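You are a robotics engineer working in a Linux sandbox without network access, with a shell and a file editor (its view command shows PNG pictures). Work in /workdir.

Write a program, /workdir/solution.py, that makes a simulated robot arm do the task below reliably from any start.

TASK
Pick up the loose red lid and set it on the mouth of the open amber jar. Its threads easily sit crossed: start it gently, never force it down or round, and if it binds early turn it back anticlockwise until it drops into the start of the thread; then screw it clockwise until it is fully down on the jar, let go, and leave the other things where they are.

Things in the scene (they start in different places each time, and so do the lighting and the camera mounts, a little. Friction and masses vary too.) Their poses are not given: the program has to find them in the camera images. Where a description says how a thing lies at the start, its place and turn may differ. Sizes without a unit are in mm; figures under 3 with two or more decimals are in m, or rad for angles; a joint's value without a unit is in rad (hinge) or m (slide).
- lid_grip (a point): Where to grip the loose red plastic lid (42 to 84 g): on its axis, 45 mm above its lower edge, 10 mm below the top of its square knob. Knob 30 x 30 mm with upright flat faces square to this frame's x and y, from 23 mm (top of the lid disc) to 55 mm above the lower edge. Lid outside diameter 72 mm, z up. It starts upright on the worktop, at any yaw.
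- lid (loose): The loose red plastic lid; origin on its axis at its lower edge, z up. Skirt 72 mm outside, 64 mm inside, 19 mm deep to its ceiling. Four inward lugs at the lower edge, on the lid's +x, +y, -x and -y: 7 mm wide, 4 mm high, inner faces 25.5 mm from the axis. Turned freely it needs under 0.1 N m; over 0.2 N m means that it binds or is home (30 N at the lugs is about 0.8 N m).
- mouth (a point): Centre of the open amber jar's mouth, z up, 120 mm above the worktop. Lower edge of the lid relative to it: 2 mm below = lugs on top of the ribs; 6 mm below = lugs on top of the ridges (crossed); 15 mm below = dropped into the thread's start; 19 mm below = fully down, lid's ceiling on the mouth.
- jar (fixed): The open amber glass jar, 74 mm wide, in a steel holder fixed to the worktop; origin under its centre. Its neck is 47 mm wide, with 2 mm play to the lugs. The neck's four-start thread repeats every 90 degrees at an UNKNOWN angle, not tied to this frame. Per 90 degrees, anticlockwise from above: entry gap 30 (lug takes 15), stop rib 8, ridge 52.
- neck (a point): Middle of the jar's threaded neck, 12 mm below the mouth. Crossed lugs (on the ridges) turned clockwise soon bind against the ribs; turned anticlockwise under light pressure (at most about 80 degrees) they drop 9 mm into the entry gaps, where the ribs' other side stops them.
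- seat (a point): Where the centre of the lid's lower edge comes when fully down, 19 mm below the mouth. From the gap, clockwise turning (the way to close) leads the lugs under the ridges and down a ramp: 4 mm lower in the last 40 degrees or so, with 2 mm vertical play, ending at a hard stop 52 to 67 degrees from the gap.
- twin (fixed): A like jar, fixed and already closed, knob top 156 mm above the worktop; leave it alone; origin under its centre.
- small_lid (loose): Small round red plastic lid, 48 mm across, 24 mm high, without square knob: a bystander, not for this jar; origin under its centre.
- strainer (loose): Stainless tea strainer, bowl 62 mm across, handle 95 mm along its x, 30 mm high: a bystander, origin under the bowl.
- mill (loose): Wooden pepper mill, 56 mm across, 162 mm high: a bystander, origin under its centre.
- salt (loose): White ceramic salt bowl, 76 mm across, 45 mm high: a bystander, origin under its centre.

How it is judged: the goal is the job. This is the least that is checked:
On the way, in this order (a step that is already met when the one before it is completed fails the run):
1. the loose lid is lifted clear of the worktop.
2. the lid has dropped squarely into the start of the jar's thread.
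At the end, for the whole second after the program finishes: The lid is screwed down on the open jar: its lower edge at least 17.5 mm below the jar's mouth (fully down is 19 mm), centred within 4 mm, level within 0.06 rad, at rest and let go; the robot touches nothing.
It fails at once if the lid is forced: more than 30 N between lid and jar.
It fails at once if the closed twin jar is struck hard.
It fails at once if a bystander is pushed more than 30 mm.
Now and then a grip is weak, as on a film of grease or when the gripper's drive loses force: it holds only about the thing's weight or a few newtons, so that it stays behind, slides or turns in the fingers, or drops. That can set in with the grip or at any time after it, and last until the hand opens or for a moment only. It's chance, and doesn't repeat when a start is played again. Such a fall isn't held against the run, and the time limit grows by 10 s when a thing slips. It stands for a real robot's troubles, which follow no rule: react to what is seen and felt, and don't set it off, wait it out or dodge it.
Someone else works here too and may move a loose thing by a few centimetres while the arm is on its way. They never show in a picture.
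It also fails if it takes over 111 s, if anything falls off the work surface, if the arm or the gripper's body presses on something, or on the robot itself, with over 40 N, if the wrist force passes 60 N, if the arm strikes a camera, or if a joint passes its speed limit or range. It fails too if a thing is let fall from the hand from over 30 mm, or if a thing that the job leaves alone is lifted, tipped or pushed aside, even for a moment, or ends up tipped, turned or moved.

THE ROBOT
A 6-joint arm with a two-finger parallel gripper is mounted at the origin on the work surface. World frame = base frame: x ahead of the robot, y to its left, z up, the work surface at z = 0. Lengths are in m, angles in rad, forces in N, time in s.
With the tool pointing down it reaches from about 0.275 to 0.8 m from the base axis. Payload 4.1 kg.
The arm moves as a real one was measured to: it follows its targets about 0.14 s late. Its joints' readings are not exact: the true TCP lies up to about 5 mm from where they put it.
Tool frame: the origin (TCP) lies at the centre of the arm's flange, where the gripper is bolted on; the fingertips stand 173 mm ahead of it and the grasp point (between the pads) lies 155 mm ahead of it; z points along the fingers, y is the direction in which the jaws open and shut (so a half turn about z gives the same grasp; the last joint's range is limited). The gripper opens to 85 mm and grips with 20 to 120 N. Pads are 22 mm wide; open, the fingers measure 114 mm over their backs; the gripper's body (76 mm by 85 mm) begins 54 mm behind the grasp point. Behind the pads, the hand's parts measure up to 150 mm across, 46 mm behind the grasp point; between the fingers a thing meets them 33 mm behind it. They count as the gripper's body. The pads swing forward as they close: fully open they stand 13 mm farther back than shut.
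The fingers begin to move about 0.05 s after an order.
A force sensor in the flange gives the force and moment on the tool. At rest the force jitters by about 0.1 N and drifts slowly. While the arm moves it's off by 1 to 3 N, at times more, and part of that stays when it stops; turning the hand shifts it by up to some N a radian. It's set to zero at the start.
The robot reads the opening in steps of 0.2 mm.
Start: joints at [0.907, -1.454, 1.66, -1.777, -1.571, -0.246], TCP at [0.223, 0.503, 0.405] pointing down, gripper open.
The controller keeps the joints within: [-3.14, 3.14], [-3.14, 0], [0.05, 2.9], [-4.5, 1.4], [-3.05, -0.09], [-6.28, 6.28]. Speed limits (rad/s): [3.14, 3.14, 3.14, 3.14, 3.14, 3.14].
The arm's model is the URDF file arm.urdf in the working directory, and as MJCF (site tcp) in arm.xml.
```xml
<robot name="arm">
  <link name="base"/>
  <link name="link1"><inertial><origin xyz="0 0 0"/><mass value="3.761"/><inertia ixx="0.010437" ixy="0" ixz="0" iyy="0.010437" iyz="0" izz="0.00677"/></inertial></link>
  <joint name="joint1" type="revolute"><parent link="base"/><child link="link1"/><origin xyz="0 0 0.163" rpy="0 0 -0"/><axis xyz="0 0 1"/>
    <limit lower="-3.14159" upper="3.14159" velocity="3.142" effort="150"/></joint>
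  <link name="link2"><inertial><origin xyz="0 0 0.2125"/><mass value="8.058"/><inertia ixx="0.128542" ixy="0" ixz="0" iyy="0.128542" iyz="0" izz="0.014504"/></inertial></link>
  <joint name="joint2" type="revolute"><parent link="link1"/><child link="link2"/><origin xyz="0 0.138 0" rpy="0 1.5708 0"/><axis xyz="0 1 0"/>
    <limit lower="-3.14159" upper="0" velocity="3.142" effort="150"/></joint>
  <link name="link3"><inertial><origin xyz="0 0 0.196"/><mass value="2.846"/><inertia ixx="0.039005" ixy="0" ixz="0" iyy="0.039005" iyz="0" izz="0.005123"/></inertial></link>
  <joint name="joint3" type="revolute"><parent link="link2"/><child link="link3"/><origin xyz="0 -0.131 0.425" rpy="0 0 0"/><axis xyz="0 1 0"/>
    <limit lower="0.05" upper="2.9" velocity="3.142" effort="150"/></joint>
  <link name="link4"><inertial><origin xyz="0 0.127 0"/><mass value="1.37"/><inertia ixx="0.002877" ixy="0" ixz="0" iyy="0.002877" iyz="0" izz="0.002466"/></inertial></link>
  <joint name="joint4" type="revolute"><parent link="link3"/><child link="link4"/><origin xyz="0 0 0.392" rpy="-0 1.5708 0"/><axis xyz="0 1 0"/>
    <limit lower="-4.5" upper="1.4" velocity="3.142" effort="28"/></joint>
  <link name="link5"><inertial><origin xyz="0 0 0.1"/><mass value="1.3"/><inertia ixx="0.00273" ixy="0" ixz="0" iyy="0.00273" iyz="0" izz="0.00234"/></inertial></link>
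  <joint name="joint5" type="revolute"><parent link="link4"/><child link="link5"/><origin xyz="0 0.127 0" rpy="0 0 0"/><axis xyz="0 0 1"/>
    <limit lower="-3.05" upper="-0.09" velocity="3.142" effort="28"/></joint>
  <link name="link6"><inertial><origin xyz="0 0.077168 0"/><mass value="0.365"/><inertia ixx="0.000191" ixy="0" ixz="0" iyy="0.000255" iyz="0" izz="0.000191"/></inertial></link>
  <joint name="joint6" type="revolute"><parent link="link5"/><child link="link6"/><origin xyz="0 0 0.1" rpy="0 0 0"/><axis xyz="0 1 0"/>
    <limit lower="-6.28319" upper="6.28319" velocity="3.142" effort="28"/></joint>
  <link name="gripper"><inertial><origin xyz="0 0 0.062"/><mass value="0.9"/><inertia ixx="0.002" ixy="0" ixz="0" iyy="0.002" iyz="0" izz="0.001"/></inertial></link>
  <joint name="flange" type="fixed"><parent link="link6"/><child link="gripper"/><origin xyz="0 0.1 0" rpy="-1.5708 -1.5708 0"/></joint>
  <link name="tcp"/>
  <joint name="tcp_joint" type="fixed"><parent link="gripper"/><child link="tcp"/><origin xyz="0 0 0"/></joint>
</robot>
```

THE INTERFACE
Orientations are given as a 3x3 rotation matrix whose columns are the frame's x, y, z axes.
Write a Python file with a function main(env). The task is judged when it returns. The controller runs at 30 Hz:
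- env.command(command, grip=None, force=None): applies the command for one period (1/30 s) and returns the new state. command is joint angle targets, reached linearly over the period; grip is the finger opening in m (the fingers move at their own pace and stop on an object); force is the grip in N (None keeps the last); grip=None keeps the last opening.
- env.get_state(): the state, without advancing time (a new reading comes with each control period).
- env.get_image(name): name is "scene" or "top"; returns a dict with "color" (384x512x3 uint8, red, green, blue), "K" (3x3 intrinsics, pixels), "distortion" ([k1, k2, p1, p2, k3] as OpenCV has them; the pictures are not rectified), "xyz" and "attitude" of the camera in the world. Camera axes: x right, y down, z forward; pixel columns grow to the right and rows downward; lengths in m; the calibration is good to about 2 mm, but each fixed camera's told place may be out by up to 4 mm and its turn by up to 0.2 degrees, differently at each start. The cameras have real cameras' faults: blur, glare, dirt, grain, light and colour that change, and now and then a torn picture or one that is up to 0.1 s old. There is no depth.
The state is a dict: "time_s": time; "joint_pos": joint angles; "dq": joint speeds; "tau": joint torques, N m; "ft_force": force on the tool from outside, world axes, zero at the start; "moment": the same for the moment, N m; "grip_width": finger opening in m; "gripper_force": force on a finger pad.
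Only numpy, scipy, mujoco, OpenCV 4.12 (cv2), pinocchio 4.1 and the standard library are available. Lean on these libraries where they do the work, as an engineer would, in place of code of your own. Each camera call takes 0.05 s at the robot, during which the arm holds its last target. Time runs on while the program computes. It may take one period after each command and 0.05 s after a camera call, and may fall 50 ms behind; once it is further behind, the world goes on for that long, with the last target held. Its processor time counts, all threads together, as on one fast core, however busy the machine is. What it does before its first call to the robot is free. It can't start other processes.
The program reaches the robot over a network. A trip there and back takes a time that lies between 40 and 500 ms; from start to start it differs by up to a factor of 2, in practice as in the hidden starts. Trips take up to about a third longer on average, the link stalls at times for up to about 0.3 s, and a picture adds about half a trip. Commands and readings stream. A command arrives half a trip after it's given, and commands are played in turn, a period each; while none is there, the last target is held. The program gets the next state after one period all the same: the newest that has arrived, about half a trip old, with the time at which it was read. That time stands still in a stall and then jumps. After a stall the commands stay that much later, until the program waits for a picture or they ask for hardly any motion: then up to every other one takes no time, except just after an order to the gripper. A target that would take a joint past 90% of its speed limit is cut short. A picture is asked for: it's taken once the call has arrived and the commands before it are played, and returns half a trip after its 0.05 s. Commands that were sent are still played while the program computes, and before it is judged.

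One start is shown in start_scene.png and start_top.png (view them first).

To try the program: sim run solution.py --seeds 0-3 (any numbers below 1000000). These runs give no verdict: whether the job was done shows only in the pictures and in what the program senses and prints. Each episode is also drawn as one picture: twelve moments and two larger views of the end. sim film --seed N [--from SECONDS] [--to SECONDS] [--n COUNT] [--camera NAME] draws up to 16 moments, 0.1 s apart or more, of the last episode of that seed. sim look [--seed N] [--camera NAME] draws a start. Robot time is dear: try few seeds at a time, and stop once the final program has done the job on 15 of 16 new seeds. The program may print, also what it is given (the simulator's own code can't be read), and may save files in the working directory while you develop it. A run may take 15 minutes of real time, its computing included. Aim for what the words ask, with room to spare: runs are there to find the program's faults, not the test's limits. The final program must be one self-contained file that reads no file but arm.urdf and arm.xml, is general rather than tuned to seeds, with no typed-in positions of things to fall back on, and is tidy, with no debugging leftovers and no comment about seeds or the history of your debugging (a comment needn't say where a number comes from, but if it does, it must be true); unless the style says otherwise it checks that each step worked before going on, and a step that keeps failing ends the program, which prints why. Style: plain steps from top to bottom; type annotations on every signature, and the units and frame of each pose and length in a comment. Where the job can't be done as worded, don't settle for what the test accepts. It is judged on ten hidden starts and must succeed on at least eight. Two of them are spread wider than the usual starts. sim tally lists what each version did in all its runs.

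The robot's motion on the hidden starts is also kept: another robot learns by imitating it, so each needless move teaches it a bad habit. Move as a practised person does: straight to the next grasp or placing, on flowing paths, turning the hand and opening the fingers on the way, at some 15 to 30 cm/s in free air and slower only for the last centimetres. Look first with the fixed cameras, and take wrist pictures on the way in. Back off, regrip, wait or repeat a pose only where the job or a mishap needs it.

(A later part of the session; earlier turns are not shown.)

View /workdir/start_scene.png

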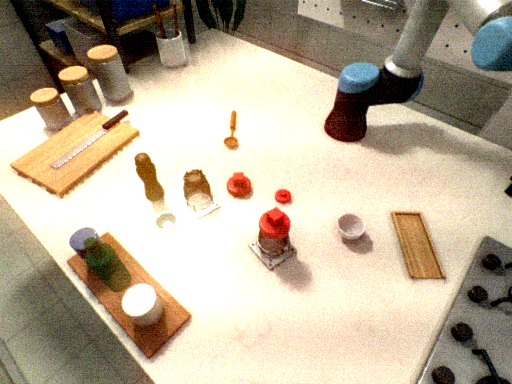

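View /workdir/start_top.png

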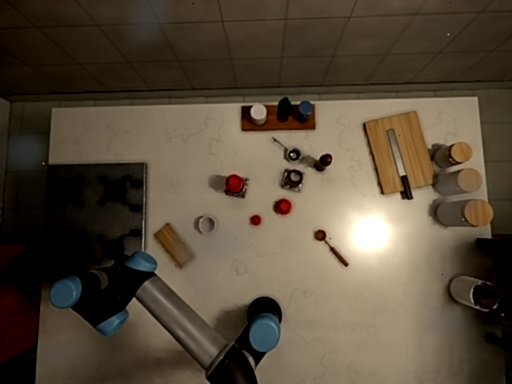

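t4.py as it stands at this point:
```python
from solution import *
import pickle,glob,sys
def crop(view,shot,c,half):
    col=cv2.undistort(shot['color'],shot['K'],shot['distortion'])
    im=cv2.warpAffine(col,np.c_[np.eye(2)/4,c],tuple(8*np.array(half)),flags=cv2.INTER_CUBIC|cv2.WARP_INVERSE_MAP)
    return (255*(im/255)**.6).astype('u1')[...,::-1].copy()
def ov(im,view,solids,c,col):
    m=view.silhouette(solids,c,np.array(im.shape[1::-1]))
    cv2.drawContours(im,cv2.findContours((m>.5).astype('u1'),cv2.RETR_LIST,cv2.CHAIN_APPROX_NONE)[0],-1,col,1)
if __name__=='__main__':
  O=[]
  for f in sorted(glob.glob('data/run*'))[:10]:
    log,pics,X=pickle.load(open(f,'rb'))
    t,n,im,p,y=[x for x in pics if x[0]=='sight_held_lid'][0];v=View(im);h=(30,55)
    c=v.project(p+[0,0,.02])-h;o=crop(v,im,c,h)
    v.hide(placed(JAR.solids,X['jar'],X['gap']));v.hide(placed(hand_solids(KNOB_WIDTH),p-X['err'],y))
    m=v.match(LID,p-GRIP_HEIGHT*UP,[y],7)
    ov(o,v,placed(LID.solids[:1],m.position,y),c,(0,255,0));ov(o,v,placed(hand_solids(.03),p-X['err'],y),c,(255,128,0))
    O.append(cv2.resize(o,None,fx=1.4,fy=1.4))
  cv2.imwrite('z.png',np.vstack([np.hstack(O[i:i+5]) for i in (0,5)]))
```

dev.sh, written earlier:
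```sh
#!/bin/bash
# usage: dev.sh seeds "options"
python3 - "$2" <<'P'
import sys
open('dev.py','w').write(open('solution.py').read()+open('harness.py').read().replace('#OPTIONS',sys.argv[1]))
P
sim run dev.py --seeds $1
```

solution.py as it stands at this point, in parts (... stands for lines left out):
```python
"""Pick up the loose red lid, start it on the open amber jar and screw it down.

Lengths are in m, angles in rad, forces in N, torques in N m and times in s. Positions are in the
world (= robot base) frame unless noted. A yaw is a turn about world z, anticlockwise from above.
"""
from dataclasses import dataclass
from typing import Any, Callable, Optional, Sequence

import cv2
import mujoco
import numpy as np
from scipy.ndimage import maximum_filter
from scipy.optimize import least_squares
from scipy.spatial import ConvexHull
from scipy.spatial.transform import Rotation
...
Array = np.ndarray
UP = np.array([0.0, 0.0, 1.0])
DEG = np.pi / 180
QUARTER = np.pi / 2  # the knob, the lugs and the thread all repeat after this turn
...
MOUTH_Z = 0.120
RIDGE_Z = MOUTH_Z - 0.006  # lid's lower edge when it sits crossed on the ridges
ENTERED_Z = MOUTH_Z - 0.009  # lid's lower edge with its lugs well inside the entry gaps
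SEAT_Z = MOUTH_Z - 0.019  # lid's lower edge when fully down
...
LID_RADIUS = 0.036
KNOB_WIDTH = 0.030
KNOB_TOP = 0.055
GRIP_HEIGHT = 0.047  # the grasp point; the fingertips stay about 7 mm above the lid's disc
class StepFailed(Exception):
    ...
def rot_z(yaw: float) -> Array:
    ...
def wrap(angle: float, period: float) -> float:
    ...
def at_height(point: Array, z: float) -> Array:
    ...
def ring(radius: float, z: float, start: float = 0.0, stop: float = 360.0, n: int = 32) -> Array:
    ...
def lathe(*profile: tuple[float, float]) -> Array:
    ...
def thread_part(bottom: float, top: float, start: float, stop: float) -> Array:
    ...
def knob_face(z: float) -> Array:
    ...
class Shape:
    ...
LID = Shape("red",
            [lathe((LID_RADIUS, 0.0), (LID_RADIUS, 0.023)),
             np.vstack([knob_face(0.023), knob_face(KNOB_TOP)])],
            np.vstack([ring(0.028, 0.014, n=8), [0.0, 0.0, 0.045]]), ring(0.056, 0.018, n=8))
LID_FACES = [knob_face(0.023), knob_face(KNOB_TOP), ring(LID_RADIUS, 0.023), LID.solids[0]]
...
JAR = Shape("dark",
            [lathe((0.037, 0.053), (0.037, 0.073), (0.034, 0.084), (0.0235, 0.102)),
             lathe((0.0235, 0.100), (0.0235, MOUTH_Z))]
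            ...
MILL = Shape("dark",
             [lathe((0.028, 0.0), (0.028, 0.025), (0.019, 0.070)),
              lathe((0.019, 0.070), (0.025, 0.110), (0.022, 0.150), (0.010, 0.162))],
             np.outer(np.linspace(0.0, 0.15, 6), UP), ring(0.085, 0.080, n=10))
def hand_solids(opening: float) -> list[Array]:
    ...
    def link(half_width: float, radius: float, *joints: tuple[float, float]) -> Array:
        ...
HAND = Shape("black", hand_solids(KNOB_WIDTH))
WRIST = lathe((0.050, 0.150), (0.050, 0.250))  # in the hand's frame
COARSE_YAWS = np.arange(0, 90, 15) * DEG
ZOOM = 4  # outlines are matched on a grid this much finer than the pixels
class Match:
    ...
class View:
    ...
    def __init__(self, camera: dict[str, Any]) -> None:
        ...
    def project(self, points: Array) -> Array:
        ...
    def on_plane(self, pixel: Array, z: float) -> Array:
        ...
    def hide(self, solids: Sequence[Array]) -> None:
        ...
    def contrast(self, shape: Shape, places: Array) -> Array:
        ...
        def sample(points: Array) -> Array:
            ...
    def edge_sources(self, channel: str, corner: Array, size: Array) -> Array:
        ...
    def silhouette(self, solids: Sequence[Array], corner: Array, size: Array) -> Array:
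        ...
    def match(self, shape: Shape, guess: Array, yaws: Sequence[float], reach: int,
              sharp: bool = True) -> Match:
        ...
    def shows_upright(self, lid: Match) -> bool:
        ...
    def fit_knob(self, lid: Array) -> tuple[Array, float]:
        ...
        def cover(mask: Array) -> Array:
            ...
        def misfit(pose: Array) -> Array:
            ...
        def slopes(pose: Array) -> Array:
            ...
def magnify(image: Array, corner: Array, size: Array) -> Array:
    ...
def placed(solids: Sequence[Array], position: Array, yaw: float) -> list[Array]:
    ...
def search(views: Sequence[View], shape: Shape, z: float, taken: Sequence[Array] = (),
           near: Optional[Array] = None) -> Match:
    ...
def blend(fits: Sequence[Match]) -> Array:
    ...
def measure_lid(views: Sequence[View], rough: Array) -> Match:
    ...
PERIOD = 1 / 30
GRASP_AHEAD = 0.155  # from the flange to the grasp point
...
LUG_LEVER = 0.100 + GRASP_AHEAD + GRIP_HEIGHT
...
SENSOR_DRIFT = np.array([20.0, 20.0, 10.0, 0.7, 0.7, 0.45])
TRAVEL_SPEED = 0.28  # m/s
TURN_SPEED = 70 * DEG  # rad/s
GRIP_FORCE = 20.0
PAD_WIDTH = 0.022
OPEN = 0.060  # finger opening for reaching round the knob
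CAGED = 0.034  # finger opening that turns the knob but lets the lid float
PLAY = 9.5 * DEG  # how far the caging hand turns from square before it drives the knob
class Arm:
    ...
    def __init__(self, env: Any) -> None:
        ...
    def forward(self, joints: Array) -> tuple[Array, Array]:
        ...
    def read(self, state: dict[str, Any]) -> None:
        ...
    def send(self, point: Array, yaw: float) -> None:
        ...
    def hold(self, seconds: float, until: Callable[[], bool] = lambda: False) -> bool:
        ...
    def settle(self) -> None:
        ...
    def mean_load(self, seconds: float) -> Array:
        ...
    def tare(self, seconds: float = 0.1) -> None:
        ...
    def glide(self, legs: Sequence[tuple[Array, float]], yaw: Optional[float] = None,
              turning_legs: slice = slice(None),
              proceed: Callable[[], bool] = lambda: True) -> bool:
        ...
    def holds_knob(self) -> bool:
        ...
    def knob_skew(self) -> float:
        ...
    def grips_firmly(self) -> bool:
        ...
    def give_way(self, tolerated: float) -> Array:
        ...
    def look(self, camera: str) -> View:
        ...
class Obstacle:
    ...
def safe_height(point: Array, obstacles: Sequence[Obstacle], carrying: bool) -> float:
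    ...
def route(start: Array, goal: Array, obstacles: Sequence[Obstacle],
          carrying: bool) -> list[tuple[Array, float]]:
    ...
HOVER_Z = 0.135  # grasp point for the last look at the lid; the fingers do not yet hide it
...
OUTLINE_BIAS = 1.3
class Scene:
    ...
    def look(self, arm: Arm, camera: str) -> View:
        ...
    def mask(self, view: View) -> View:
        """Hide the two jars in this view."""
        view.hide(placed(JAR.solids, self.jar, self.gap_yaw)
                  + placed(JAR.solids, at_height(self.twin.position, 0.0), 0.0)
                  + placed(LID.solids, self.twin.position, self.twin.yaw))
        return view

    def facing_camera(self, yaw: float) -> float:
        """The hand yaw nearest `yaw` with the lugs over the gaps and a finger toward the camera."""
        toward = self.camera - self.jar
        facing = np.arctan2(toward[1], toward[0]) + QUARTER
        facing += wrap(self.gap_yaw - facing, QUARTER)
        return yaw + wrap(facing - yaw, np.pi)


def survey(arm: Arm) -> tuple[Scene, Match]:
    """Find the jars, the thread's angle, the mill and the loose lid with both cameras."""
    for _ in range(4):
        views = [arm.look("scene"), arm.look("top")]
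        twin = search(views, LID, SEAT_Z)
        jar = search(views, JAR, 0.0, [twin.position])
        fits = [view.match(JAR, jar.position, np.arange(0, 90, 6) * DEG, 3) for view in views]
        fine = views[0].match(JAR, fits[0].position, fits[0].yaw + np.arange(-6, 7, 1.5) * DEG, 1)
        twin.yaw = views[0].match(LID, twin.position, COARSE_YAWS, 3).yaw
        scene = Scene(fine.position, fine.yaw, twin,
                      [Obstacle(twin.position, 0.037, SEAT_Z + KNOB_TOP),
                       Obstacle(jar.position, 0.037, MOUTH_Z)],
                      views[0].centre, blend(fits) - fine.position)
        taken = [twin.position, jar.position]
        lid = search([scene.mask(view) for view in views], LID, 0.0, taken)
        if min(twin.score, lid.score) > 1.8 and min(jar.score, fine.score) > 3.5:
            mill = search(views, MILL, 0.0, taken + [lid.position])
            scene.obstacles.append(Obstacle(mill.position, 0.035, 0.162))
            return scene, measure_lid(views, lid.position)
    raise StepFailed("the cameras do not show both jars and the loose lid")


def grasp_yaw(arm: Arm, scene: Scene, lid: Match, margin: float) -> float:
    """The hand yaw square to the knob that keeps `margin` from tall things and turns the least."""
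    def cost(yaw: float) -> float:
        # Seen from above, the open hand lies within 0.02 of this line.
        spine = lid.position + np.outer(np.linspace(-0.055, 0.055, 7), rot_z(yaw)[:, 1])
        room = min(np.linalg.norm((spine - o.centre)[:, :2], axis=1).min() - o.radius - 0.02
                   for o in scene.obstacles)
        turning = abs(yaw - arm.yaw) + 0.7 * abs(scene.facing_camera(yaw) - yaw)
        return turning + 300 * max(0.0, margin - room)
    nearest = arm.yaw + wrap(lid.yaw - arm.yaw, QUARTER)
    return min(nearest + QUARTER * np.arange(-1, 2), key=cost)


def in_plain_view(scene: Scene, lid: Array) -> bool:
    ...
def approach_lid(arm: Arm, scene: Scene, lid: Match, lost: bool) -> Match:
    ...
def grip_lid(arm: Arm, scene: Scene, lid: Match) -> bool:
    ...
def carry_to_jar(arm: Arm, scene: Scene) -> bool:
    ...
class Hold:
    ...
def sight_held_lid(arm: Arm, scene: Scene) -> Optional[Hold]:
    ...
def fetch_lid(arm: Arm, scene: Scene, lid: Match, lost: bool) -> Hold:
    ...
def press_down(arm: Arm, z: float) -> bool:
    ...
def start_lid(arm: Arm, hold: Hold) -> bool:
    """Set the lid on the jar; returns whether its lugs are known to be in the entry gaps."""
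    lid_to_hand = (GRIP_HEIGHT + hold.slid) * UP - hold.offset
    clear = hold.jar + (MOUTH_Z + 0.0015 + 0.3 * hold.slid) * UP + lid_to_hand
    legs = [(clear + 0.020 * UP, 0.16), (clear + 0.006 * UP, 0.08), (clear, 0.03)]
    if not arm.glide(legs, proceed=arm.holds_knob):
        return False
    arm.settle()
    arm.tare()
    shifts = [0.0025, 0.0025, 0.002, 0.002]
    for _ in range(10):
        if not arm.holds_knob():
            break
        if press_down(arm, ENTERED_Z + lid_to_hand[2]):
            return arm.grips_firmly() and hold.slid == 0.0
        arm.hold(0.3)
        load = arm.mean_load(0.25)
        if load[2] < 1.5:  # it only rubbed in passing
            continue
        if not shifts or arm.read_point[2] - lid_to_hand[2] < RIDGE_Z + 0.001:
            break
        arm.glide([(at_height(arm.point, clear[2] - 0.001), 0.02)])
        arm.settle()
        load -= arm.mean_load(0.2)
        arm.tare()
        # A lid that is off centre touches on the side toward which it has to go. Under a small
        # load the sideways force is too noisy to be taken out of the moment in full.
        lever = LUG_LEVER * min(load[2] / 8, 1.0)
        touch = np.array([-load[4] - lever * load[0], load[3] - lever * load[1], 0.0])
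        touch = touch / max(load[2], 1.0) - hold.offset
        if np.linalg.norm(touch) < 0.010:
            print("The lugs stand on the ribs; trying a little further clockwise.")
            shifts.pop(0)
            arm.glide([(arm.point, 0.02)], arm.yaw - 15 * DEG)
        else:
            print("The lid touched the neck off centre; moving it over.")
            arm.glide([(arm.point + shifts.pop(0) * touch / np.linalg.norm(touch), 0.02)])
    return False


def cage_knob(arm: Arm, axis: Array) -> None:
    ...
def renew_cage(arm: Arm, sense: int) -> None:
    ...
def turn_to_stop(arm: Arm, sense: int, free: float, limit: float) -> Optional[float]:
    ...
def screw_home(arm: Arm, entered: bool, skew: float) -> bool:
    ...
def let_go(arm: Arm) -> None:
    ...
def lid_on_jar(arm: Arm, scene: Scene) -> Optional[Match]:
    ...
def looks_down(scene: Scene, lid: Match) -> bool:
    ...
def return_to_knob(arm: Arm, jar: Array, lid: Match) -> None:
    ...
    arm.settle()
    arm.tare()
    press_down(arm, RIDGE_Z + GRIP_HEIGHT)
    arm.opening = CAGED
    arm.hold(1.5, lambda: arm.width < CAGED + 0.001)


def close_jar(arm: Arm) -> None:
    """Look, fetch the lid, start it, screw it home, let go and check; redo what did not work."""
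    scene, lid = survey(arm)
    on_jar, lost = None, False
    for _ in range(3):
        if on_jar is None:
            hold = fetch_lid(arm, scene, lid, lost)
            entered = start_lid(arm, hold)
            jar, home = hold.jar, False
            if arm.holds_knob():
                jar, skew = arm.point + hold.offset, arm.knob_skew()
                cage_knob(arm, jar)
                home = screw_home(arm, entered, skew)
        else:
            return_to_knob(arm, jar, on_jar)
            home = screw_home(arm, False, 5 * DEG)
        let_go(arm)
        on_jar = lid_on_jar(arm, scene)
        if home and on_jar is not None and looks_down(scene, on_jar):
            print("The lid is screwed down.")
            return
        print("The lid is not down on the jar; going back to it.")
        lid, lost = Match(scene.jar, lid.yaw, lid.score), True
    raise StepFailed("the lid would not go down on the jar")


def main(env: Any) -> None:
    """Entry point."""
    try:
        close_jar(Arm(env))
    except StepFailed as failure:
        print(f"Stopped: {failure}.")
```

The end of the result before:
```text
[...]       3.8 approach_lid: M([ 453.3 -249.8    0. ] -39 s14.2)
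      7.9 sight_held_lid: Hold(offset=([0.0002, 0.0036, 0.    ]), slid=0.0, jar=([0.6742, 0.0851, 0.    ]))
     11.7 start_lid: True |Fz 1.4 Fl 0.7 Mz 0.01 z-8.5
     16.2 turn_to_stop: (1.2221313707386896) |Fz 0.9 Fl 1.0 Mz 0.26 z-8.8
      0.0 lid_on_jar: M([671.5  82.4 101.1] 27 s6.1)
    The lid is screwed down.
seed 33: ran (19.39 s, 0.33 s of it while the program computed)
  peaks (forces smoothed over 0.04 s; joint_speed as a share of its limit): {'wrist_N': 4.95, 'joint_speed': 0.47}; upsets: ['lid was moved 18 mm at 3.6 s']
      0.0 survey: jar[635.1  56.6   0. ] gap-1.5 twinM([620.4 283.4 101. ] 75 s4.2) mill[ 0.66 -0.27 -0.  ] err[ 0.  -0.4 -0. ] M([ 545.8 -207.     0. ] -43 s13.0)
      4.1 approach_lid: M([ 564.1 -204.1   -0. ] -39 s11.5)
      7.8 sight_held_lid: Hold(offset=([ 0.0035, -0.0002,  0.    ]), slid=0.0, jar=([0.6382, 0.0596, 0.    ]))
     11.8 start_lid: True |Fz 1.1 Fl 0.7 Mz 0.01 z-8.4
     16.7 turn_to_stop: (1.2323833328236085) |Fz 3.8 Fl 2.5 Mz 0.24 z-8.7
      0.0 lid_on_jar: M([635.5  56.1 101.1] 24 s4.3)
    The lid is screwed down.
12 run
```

```bash
cd /workdir; cat > t13.py <<'E'
from t4 import *
log,pics,X=pickle.load(open(glob.glob('data/run*509_088*')[0],'rb'));O=[]
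for t,n,im,p,y in pics[:2]+pics[3:6]:
    v=View(im);h=(40,55);c=v.project(X['jar']+[0,0,.11])-h;o=crop(v,im,c,h)
    m=v.match(JAR,X['jar'],np.arange(0,90,3)*DEG,3);print(n,m,m.yaw/DEG)
    ov(o,v,placed(JAR.solids,X['jar'],X['gap']),c,(0,255,0));O.append(o)
    if t=='lid_on_jar': ov(o,v,placed(LID.solids,at_height(X['jar'],SEAT_Z),0.45),c,(255,255,0))
cv2.imwrite('z.png',np.hstack(O))
print([ (r[1:4]*1e3).round(1) for t,r in log if t=='turn_to_stop'][-1])
E
python3 t13.py
```

View /workdir/z.png

```text
scene Match(position=array([0.50916555, 0.08808139, 0.        ]), yaw=np.float64(0.5759586531581288), score=np.float32(5.0181174)) 33.0
top Match(position=array([0.50196156, 0.08818217, 0.        ]), yaw=np.float64(0.47123889803846897), score=np.float32(7.564219)) 27.0
scene Match(position=array([0.50877765, 0.08858618, 0.        ]), yaw=np.float64(0.5759586531581288), score=np.float32(4.924731)) 33.0
scene Match(position=array([0.50889632, 0.08712283, 0.        ]), yaw=np.float64(1.3089969389957472), score=np.float32(4.6595025)) 75.0
scene Match(position=array([5.06684843e-01, 8.86902118e-02, 1.11022302e-16]), yaw=np.float64(1.3089969389957472), score=np.float32(4.677202)) 75.0
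[499.6  89.4 158. ]
```

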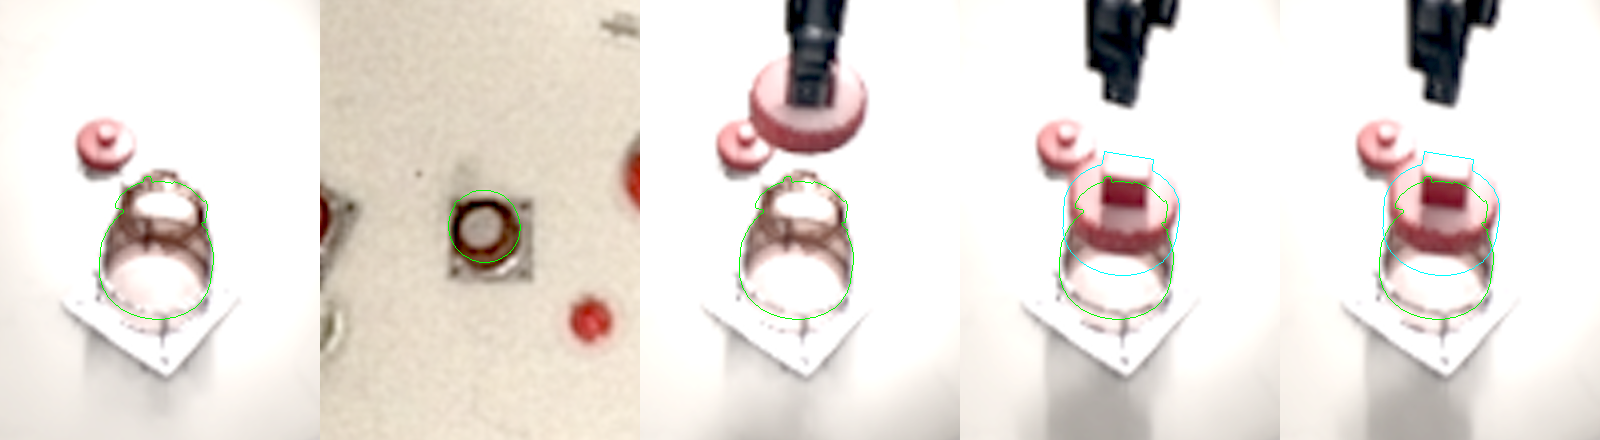

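```bash
cd /workdir; cat > t14.py <<'E'
from solution import *
import pickle,glob
np.set_printoptions(suppress=True,precision=1,floatmode='fixed',sign=' ')
seen=set();R=[]
for f in sorted(glob.glob('data/run*'))+sorted(glob.glob('data/cap*'))[-2:]:
    if 'cap' in f: ims=pickle.load(open(f,'rb'))[:2]
    else:
        if f[-11:] in seen: continue
        seen.add(f[-11:]);log,pics,X=pickle.load(open(f,'rb'));ims=[p[2] for p in pics[:2]]
    V=[View(i) for i in ims]
    tw=search(V,LID,SEAT_Z);jar=search(V,JAR,0,[tw.position])
    J=[v.match(JAR,jar.position,np.arange(0,90,6)*DEG,3) for v in V];W=[v.match(LID,tw.position,COARSE_YAWS,3,sharp=False) for v in V]
    sc=Scene(jar.position,J[0].yaw,tw,[],0,0)
    for v in V: sc.mask(v)
    lid=search(V,LID,0,[tw.position,jar.position]);L=[v.match(LID,lid.position,COARSE_YAWS,3) for v in V]
    mill=search(V,MILL,0,[tw.position,jar.position,lid.position]);M=[v.match(MILL,mill.position,[0],3) for v in V]
    d=[(a[1].position-a[0].position)[:2]*1e3 for a in(J,L,W,M)]
    u=V[0].project(jar.position+[0,0,.12]).astype(int);sat=(V[0].color[u[1]-14:u[1]+6,u[0]-16:u[0]+16].min(2)>240).mean()
    print(f[-11:-4],'J',np.array([j.score for j in J]),'L',np.array([j.score for j in L]),'sat %.2f'%sat,'dJ',d[0],'J-L',d[0]-d[1],'J-W',d[0]-d[2],'J-M',d[0]-d[3],'yaw',round(wrap(J[0].yaw-J[1].yaw,QUARTER)/DEG))
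    if '509_088' not in f:R.append(np.r_[d[0],d[0]-d[1],d[0]-d[2],d[0]-d[3],d[0]-(d[1]+d[2])/2])
print(np.median(R,0),np.std(R,0))
E
OMP_NUM_THREADS=1 python3 t14.py
```

```text
601_083 J [ 6.8  5.7] L [ 11.5  10.3] sat 0.00 dJ [-7.0 -0.1] J-L [ 0.4 -1.5] J-W [ 2.0 -0.4] J-M [ 1.9 -2.2] yaw 0
561_210 J [ 7.6  5.0] L [ 12.8  10.9] sat 0.00 dJ [-2.0  0.1] J-L [-0.7 -0.9] J-W [ 1.1  0.1] J-M [ 1.2 -0.1] yaw 0
612_183 J [ 8.2  6.2] L [ 13.6  12.3] sat 0.28 dJ [ 0.7 -1.9] J-L [ 1.1 -4.6] J-W [ 0.7 -0.9] J-M [ 2.4 -5.4] yaw 6
586_019 J [ 7.5  7.1] L [ 13.1  11.9] sat 0.00 dJ [-3.1 -0.1] J-L [ 0.8 -1.9] J-W [-1.3 -0.2] J-M [ 2.6 -2.4] yaw 24
475_077 J [ 7.8  6.2] L [ 14.3  10.5] sat 0.00 dJ [-3.6 -5.2] J-L [-1.7 -1.1] J-W [-2.0 -4.8] J-M [-0.6 -1.8] yaw 30
540_292 J [ 8.4  7.5] L [ 13.1   9.0] sat 0.00 dJ [ 2.3 -0.5] J-L [-0.9  2.9] J-W [-1.6  2.4] J-M [ 0.8  1.1] yaw 0
525_281 J [ 7.3  7.2] L [ 12.5  11.7] sat 0.15 dJ [-2.0  0.1] J-L [-0.8 -1.0] J-W [ 0.4 -1.4] J-M [ 2.2 -1.9] yaw 0
462_035 J [ 7.3  5.7] L [ 13.0  10.3] sat 0.00 dJ [-1.9 -4.6] J-L [-2.1 -1.6] J-W [ 4.9  3.6] J-M [-1.0 -2.7] yaw 0
478_227 J [ 8.2  3.7] L [ 9.4  7.0] sat 0.00 dJ [-6.9 -1.7] J-L [-1.1 -1.5] J-W [ 1.0  3.9] J-M [-0.5 -1.5] yaw -6
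535_001 J [ 8.0  8.1] L [ 11.7  11.6] sat 0.00 dJ [ 2.1  0.0] J-L [-1.2 -0.8] J-W [-0.6  2.0] J-M [ 0.8 -0.4] yaw 36
522_066 J [ 7.0  6.4] L [ 9.8  9.8] sat 0.00 dJ [-1.9 -2.8] J-L [ 3.5  0.5] J-W [-0.3 -1.3] J-M [ 0.7 -2.1] yaw 42
563_237 J [ 6.8  6.4] L [ 12.2  10.2] sat 0.00 dJ [-2.1 -1.7] J-L [-2.1  3.8] J-W [-3.6  4.5] J-M [-0.1  3.6] yaw 0
619_004 J [ 8.4  7.5] L [ 12.1  11.2] sat 0.00 dJ [-4.4  1.4] J-L [-0.5 -2.3] J-W [  5.6  10.3] J-M [ 0.3  0.4] yaw 6
531_061 J [ 6.9  6.0] L [ 9.9  9.4] sat 0.00 dJ [ 3.4  2.2] J-L [-2.4  0.1] J-W [-5.3 -0.9] J-M [-1.8 -1.3] yaw -24
644_008 J [ 4.8  7.4] L [  6.4  10.7] sat 0.04 dJ [-9.9 -7.7] J-L [ 0.7  0.1] J-W [ 2.7  6.2] J-M [ 1.7  3.9] yaw 6
654_196 J [ 8.6  7.3] L [ 14.7  10.1] sat 0.40 dJ [-7.8  0.5] J-L [ 1.5 -0.3] J-W [ 2.4  0.8] J-M [ 1.7 -1.0] yaw 0
686_079 J [ 6.4  8.8] L [ 11.9  14.1] sat 0.00 dJ [-5.8 -4.8] J-L [-2.9  0.3] J-W [-1.9 -1.1] J-M [-0.1 -0.9] yaw 0
561_029 J [ 8.2  6.0] L [ 12.4   9.8] sat 0.00 dJ [ 2.1  1.0] J-L [-0.6 -0.6] J-W [ 0.5 -0.3] J-M [ 0.5 -1.7] yaw 30
511_015 J [ 7.4  7.9] L [ 10.8  11.9] sat 0.21 dJ [-1.1 -3.7] J-L [-2.3 -0.2] J-W [ 0.1 -3.0] J-M [-1.4  0.3] yaw -18
587_301 J [ 5.9  7.6] L [ 11.5  11.3] sat 0.00 dJ [ 2.7  3.8] J-L [ 1.3  1.4] J-W [-3.4 -0.5] J-M [ 0.7  0.3] yaw 6
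666_062 J [ 7.9  4.9] L [ 13.6   8.4] sat 0.00 dJ [-6.2 -3.5] J-L [-1.2 -0.6] J-W [ 1.4  0.0] J-M [ 0.4 -3.0] yaw -6
648_056 J [ 7.3  6.9] L [ 12.2  10.2] sat 0.00 dJ [-4.4  0.4] J-L [ 1.3 -2.9] J-W [-1.3 -0.5] J-M [ 1.3 -3.1] yaw 0
655_294 J [ 7.1  6.8] L [ 12.0   9.7] sat 0.00 dJ [ 0.9 -3.3] J-L [-0.4 -1.3] J-W [ 7.3  3.3] J-M [ 3.2 -0.9] yaw 0
587_071 J [ 8.3  8.2] L [ 14.2  11.8] sat 0.00 dJ [-3.0 -4.5] J-L [-1.1 -0.3] J-W [-2.8 -2.6] J-M [-0.2 -0.3] yaw 6
528_365 J [ 8.0  5.0] L [ 13.6   7.9] sat 0.00 dJ [-5.8 -2.0] J-L [-2.8 -1.4] J-W [-0.6 -2.0] J-M [-2.0 -0.1] yaw 0
460_252 J [ 6.6  7.0] L [ 12.9  10.1] sat 0.00 dJ [-5.4 -0.6] J-L [-1.6 -1.1] J-W [ 3.4  2.4] J-M [-0.0 -3.6] yaw -6
575_142 J [ 7.1  6.0] L [ 13.1  11.4] sat 0.00 dJ [-8.0 -1.9] J-L [ 0.0  2.4] J-W [-0.8  2.5] J-M [ 2.0  2.7] yaw -42
510_140 J [ 9.2  6.9] L [ 15.6   9.8] sat 0.57 dJ [-2.7 -7.0] J-L [ 1.9  3.6] J-W [ 1.9  3.6] J-M [-2.0 -0.6] yaw -30
601_161 J [ 8.3  6.6] L [ 7.2  9.8] sat 0.00 dJ [-10.6  -3.8] J-L [-2.6 -1.3] J-W [-1.9 -3.7] J-M [-0.8 -0.9] yaw 0
671_082 J [ 8.4  5.2] L [ 14.2   6.5] sat 0.00 dJ [ 1.7  3.4] J-L [-2.6 -0.8] J-W [-3.4  0.6] J-M [ 0.1 -1.6] yaw 0
635_056 J [ 8.2  6.7] L [ 13.0  11.0] sat 0.00 dJ [ 0.0 -1.0] J-L [-0.1  0.0] J-W [ 0.3  1.4] J-M [ 0.2  0.3] yaw 6
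509_088 J [ 4.9  7.5] L [ 12.0  11.2] sat 0.62 dJ [-6.8 -0.6] J-L [-9.9 -5.5] J-W [-9.6 -2.5] J-M [-7.5 -6.7] yaw -36
_530923 J [ 7.5  7.7] L [ 12.0  11.2] sat 0.00 dJ [-5.5 -2.5] J-L [-0.5 -0.9] J-W [ 0.8  1.4] J-M [ 0.1 -1.5] yaw 0
_187596 J [ 7.5  7.9] L [ 11.6   2.0] sat 0.00 dJ [-6.6  2.3] J-L [ 2.0  4.0] J-W [ 5.2  4.3] J-M [ 3.4 -4.7] yaw 0
[-3.0 -1.7 -0.7 -0.8  0.3  0.1  0.4 -1.0 -0.1 -0.1] [ 3.7  2.7  1.6  1.9  2.8  3.0  1.4  2.0  1.8  1.9]
```

```bash
cd /workdir; python3 - <<'E'
s=open('solution.py').read()
def rep(a,b):
    global s
    assert s.count(a)==1,(a,s.count(a)); s=s.replace(a,b)
def between(a,b,new):
    global s
    i=s.index(a);j=s.index(b,i) if b else len(s); s=s[:i]+new+s[j:]
between('def survey','def grasp_yaw','''def camera_gap(views: Sequence[View], landmarks: Sequence[tuple[Shape, Match]]) -> Array:
    """Where the top camera puts a thing, less where the scene camera puts it."""
    pairs = [[view.match(shape, rough.position, [rough.yaw], 3) for view in views]
             for shape, rough in landmarks]
    return np.average([top.position - side.position for side, top in pairs], axis=0,
                      weights=[max(min(side.score, top.score), 0.01) ** 2 for side, top in pairs])


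def survey(arm: Arm) -> tuple[Scene, Match]:
    """Find the jars, the thread's angle, the mill and the loose lid with both cameras."""
    thread_yaws = np.arange(0, 90, 6) * DEG
    for _ in range(4):
        views = [arm.look("scene"), arm.look("top")]
        twin = search(views, LID, SEAT_Z)
        twin.yaw = views[0].match(LID, twin.position, COARSE_YAWS, 3).yaw
        rough = search(views, JAR, 0.0, [twin.position])
        side, top = (view.match(JAR, rough.position, thread_yaws, 3) for view in views)
        jar = views[0].match(JAR, side.position, side.yaw + np.arange(-6, 7, 1.5) * DEG, 1)
        scene = Scene(jar.position, jar.yaw, twin,
                      [Obstacle(twin.position, 0.037, SEAT_Z + KNOB_TOP),
                       Obstacle(rough.position, 0.037, MOUTH_Z)],
                      views[0].centre, blend([side, top]) - jar.position)
        views, plain = [scene.mask(view) for view in views], views[0]
        lid = search(views, LID, 0.0, [twin.position, rough.position])
        if min(twin.score, lid.score) < 1.2 or rough.score < 3.2:
            continue
        lid = measure_lid(views, lid.position)
        mill = search(views, MILL, 0.0, [twin.position, rough.position, lid.position])
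        scene.obstacles.append(Obstacle(mill.position, 0.035, 0.162))
        # Glare can wash out the glass in the scene camera; then the top camera knows better.
        gap = camera_gap(views, [(LID, lid), (MILL, mill)])
        if np.linalg.norm(top.position - gap - jar.position) > 0.005 and top.score > 1.1 * jar.score:
            scene.jar, scene.camera_error = top.position - gap, gap / 2
            scene.gap_yaw = plain.match(JAR, scene.jar, thread_yaws, 1).yaw
        return scene, lid
    raise StepFailed("the cameras do not show both jars and the loose lid")


''')
rep('''        """Hide the two jars in this view."""
''','''        """The view with the two jars hidden."""
        view = copy.copy(view)
        view.hidden = view.hidden.copy()
''')
rep("from dataclasses import","import copy\nfrom dataclasses import")
rep("    shifts = [0.0025, 0.0025, 0.002, 0.002]\n    for _ in range(10):","    tries_left = 6\n    for _ in range(12):")
rep('''        if not shifts or arm.read_point[2] - lid_to_hand[2] < RIDGE_Z + 0.001:
            break
''','''        lid_z = arm.read_point[2] - lid_to_hand[2]
        if tries_left == 0 or lid_z < RIDGE_Z + 0.001:
            break
        tries_left -= 1
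''')
rep("            shifts.pop(0)\n","")
rep('''            arm.glide([(arm.point + shifts.pop(0) * touch / np.linalg.norm(touch), 0.02)])''','''            shift = 0.0035 if lid_z > MOUTH_Z - 0.001 else 0.0023  # on the rim it is farther out
            arm.glide([(arm.point + shift * touch / np.linalg.norm(touch), 0.02)])''')
between('def close_jar','def main','''def close_jar(arm: Arm) -> None:
    """Look, fetch the lid, start it, screw it home, let go and check; redo what did not work."""
    scene, lid = survey(arm)
    on_jar, lost = None, False
    for _ in range(3):
        first_try = on_jar is None
        if first_try:
            hold = fetch_lid(arm, scene, lid, lost)
            entered = start_lid(arm, hold)
            axis, home = hold.jar, False
            if arm.holds_knob():
                axis, skew = at_height(arm.point + hold.offset, 0.0), arm.knob_skew()
                scene.jar = scene.jar + axis - hold.jar  # what touch has added to sight
                cage_knob(arm, axis)
                home = screw_home(arm, entered, skew)
        else:
            return_to_knob(arm, axis, on_jar)
            home = screw_home(arm, False, 5 * DEG)
        let_go(arm)
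        on_jar = lid_on_jar(arm, scene)
        if home and on_jar is not None and looks_down(scene, on_jar):
            print("The lid is screwed down.")
            return
        if home and (on_jar is None or not first_try):
            print("The lid was felt to run home, but the camera could not confirm it.")
            return
        print("The lid is not down on the jar; going back to it.")
        lid, lost = Match(scene.jar, lid.yaw, lid.score), True
    raise StepFailed("the lid would not go down on the jar")


''')
open('solution.py','w').write(s)
E
cat > t15.py <<'E'
from solution import *
import pickle,glob
seen=set()
class A:
    def __init__(s,ims): s.ims=ims
    def look(s,c): return View(s.ims[c=='top'])
for f in sorted(glob.glob('data/run*')):
    if f[-11:] in seen: continue
    seen.add(f[-11:]);log,pics,X=pickle.load(open(f,'rb'));sc,l=survey(A([p[2] for p in pics[:2]]))
    d=np.linalg.norm(sc.jar-X['jar'])
    if d>1e-4 or abs(sc.gap_yaw-X['gap'])>.01: print(f,sc.jar,sc.gap_yaw/DEG,X['gap']/DEG)
E
OMP_NUM_THREADS=1 python3 t15.py; ./dev.sh 31 "" | grep -v -E "drawn|printed:"; sed -n '1,140p' solution.py
```

```text
data/run_17245_644_008.pkl [0.64429769 0.00880003 0.        ] 29.999999999999996 4.999999999999997
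data/run_17267_654_196.pkl [0.65417361 0.19654825 0.        ] 52.5 72.49999999999999
data/run_18687_509_088.pkl [ 4.99745710e-01  8.27777938e-02 -6.91285720e-17] 84.0 33.0
seed 31: ran (19.02 s, 0.18 s of it while the program computed)
  peaks (forces smoothed over 0.04 s; joint_speed as a share of its limit): {'wrist_N': 4.06, 'joint_speed': 0.39}; upsets: ['lid was moved 18 mm at 3.0 s']
      0.0 survey: jar[499.7  82.8  -0. ] gap84.0 twinM([522.7 287.9 101. ] 60 s4.4) mill[ 0.66 -0.31 -0.  ] err[0.8 2.4 0. ] M([ 557.5 -101.2    0. ] 29 s12.0)
      3.6 approach_lid: M([558.  -82.2  -0. ] 26 s12.5)
      5.5 grip_lid: True
      7.0 carry_to_jar: True
      7.2 sight_held_lid: Hold(offset=([0.0001, 0.0008, 0.    ]), slid=0.0, jar=([0.5006, 0.0889, 0.    ]))
     12.3 press_down: True |Fz 1.2 Fl 0.1 Mz 0.01 z-8.3
     12.3 start_lid: True |Fz 1.9 Fl 0.5 Mz 0.02 z-8.3
     16.4 turn_to_stop: (1.1787156049923915) |Fz 1.2 Fl 0.9 Mz 0.26 z-9.0
      0.0 lid_on_jar: M([499.9  82.5 106.1] 26 s3.0)
    The lid is screwed down.
1 run
"""Pick up the loose red lid, start it on the open amber jar and screw it down.

Lengths are in m, angles in rad, forces in N, torques in N m and times in s. Positions are in the
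world (= robot base) frame unless noted. A yaw is a turn about world z, anticlockwise from above.
"""
import copy
from dataclasses import dataclass
from typing import Any, Callable, Optional, Sequence

import cv2
import mujoco
import numpy as np
from scipy.ndimage import maximum_filter
from scipy.optimize import least_squares
from scipy.spatial import ConvexHull
from scipy.spatial.transform import Rotation

cv2.setNumThreads(1)
Array = np.ndarray
UP = np.array([0.0, 0.0, 1.0])
DEG = np.pi / 180
QUARTER = np.pi / 2  # the knob, the lugs and the thread all repeat after this turn

# Heights above the worktop.
MOUTH_Z = 0.120
RIDGE_Z = MOUTH_Z - 0.006  # lid's lower edge when it sits crossed on the ridges
ENTERED_Z = MOUTH_Z - 0.009  # lid's lower edge with its lugs well inside the entry gaps
SEAT_Z = MOUTH_Z - 0.019  # lid's lower edge when fully down
# The lid, in its own frame (origin on its axis at its lower edge).
LID_RADIUS = 0.036
KNOB_WIDTH = 0.030
KNOB_TOP = 0.055
GRIP_HEIGHT = 0.047  # the grasp point; the fingertips stay about 7 mm above the lid's disc


class StepFailed(Exception):
    """A step did not work; the message says why."""


def rot_z(yaw: float) -> Array:
    """Rotation matrix of a turn about z."""
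    return Rotation.from_rotvec(yaw * UP).as_matrix()


def wrap(angle: float, period: float) -> float:
    """The angle nearest to zero that equals `angle` modulo `period`."""
    return (angle + period / 2) % period - period / 2


def at_height(point: Array, z: float) -> Array:
    """The point moved vertically to height z."""
    return np.array([point[0], point[1], z])


# ---------------------------------------------------------------------------------------------
# Seeing: each thing is a union of convex solids whose outline is matched to the picture's edges.
# ---------------------------------------------------------------------------------------------

def ring(radius: float, z: float, start: float = 0.0, stop: float = 360.0, n: int = 32) -> Array:
    """Points on a level arc about the z axis, from `start` to `stop` degrees."""
    angles = np.linspace(start, stop, n, endpoint=stop - start < 360) * DEG
    return np.c_[radius * np.cos(angles), radius * np.sin(angles), np.full(n, z)]


def lathe(*profile: tuple[float, float]) -> Array:
    """Corner points of a convex solid of revolution with the given (radius, z) profile."""
    return np.vstack([ring(radius, z) for radius, z in profile])


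def thread_part(bottom: float, top: float, start: float, stop: float) -> Array:
    """Corner points of a rib or ridge on the jar's neck, from `start` to `stop` degrees."""
    return np.vstack([ring(r, z, start, stop, 5) for r in (0.023, 0.030) for z in (bottom, top)])


def knob_face(z: float) -> Array:
    """Corners of the knob's level section at height z in the lid's frame."""
    return ring(KNOB_WIDTH / np.sqrt(2), z, 45, 405, 4)


@dataclass
class Shape:
    """How a thing looks, in its own frame (z up, origin on its axis)."""
    channel: str  # the picture channel in which it stands out
    solids: list[Array]  # corner points of convex solids
    inside: Optional[Array] = None  # for searching: points that always show its colour
    around: Optional[Array] = None  # for searching: points that mostly show what lies beside it


LID = Shape("red",
            [lathe((LID_RADIUS, 0.0), (LID_RADIUS, 0.023)),
             np.vstack([knob_face(0.023), knob_face(KNOB_TOP)])],
            np.vstack([ring(0.028, 0.014, n=8), [0.0, 0.0, 0.045]]), ring(0.056, 0.018, n=8))
LID_FACES = [knob_face(0.023), knob_face(KNOB_TOP), ring(LID_RADIUS, 0.023), LID.solids[0]]
# The jar above its holder's steel band; at yaw 0 the entry gaps are centred on x and y.
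JAR = Shape("dark",
            [lathe((0.037, 0.053), (0.037, 0.073), (0.034, 0.084), (0.0235, 0.102)),
             lathe((0.0235, 0.100), (0.0235, MOUTH_Z))]
            + [thread_part(0.101, 0.118, a + 15, a + 23) for a in range(0, 360, 90)]
            + [thread_part(0.110, 0.114, a + 23, a + 75) for a in range(0, 360, 90)],
            ring(0.026, 0.105, n=10), ring(0.068, 0.085, n=10))
MILL = Shape("dark",
             [lathe((0.028, 0.0), (0.028, 0.025), (0.019, 0.070)),
              lathe((0.019, 0.070), (0.025, 0.110), (0.022, 0.150), (0.010, 0.162))],
             np.outer(np.linspace(0.0, 0.15, 6), UP), ring(0.085, 0.080, n=10))


def hand_solids(opening: float) -> list[Array]:
    """The gripper's solids; origin at the grasp point, z up, the jaws opening along y."""
    def link(half_width: float, radius: float, *joints: tuple[float, float]) -> Array:
        rim = ring(radius, 0.0, n=8)
        return np.array([(x, y + dy, z + dz) for y, z in joints for dy, dz, _ in rim
                         for x in (-half_width, half_width)])
    out = (opening - KNOB_WIDTH) / 2
    knuckle, elbow = (0.023 + out, 0.027), (0.060 + out / 4, 0.073)
    finger = [link(0.012, 0.004, (0.019 + out, -0.017), (0.019 + out, 0.020)),
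              link(0.012, 0.006, knuckle, (0.041 + out, 0.032), elbow),
              link(0.002, 0.006, elbow, (0.031, 0.089)),
              link(0.016, 0.006, knuckle, (0.0, 0.075), (0.0, 0.095), (0.020, 0.095))]
    body = lathe((0.020, 0.091), (0.036, 0.107), (0.036, 0.150))
    return [body] + [part * [1, side, 1] for part in finger for side in (-1, 1)]


HAND = Shape("black", hand_solids(KNOB_WIDTH))
WRIST = lathe((0.050, 0.150), (0.050, 0.250))  # in the hand's frame

COARSE_YAWS = np.arange(0, 90, 15) * DEG
ZOOM = 4  # outlines are matched on a grid this much finer than the pixels


@dataclass
class Match:
    """Where an outline fits a picture best."""
    position: Array  # the thing's origin
    yaw: float  # modulo a quarter turn
    score: float  # mean root of the edge contrast along the outline


class View:
    """An undistorted picture with its camera."""
```

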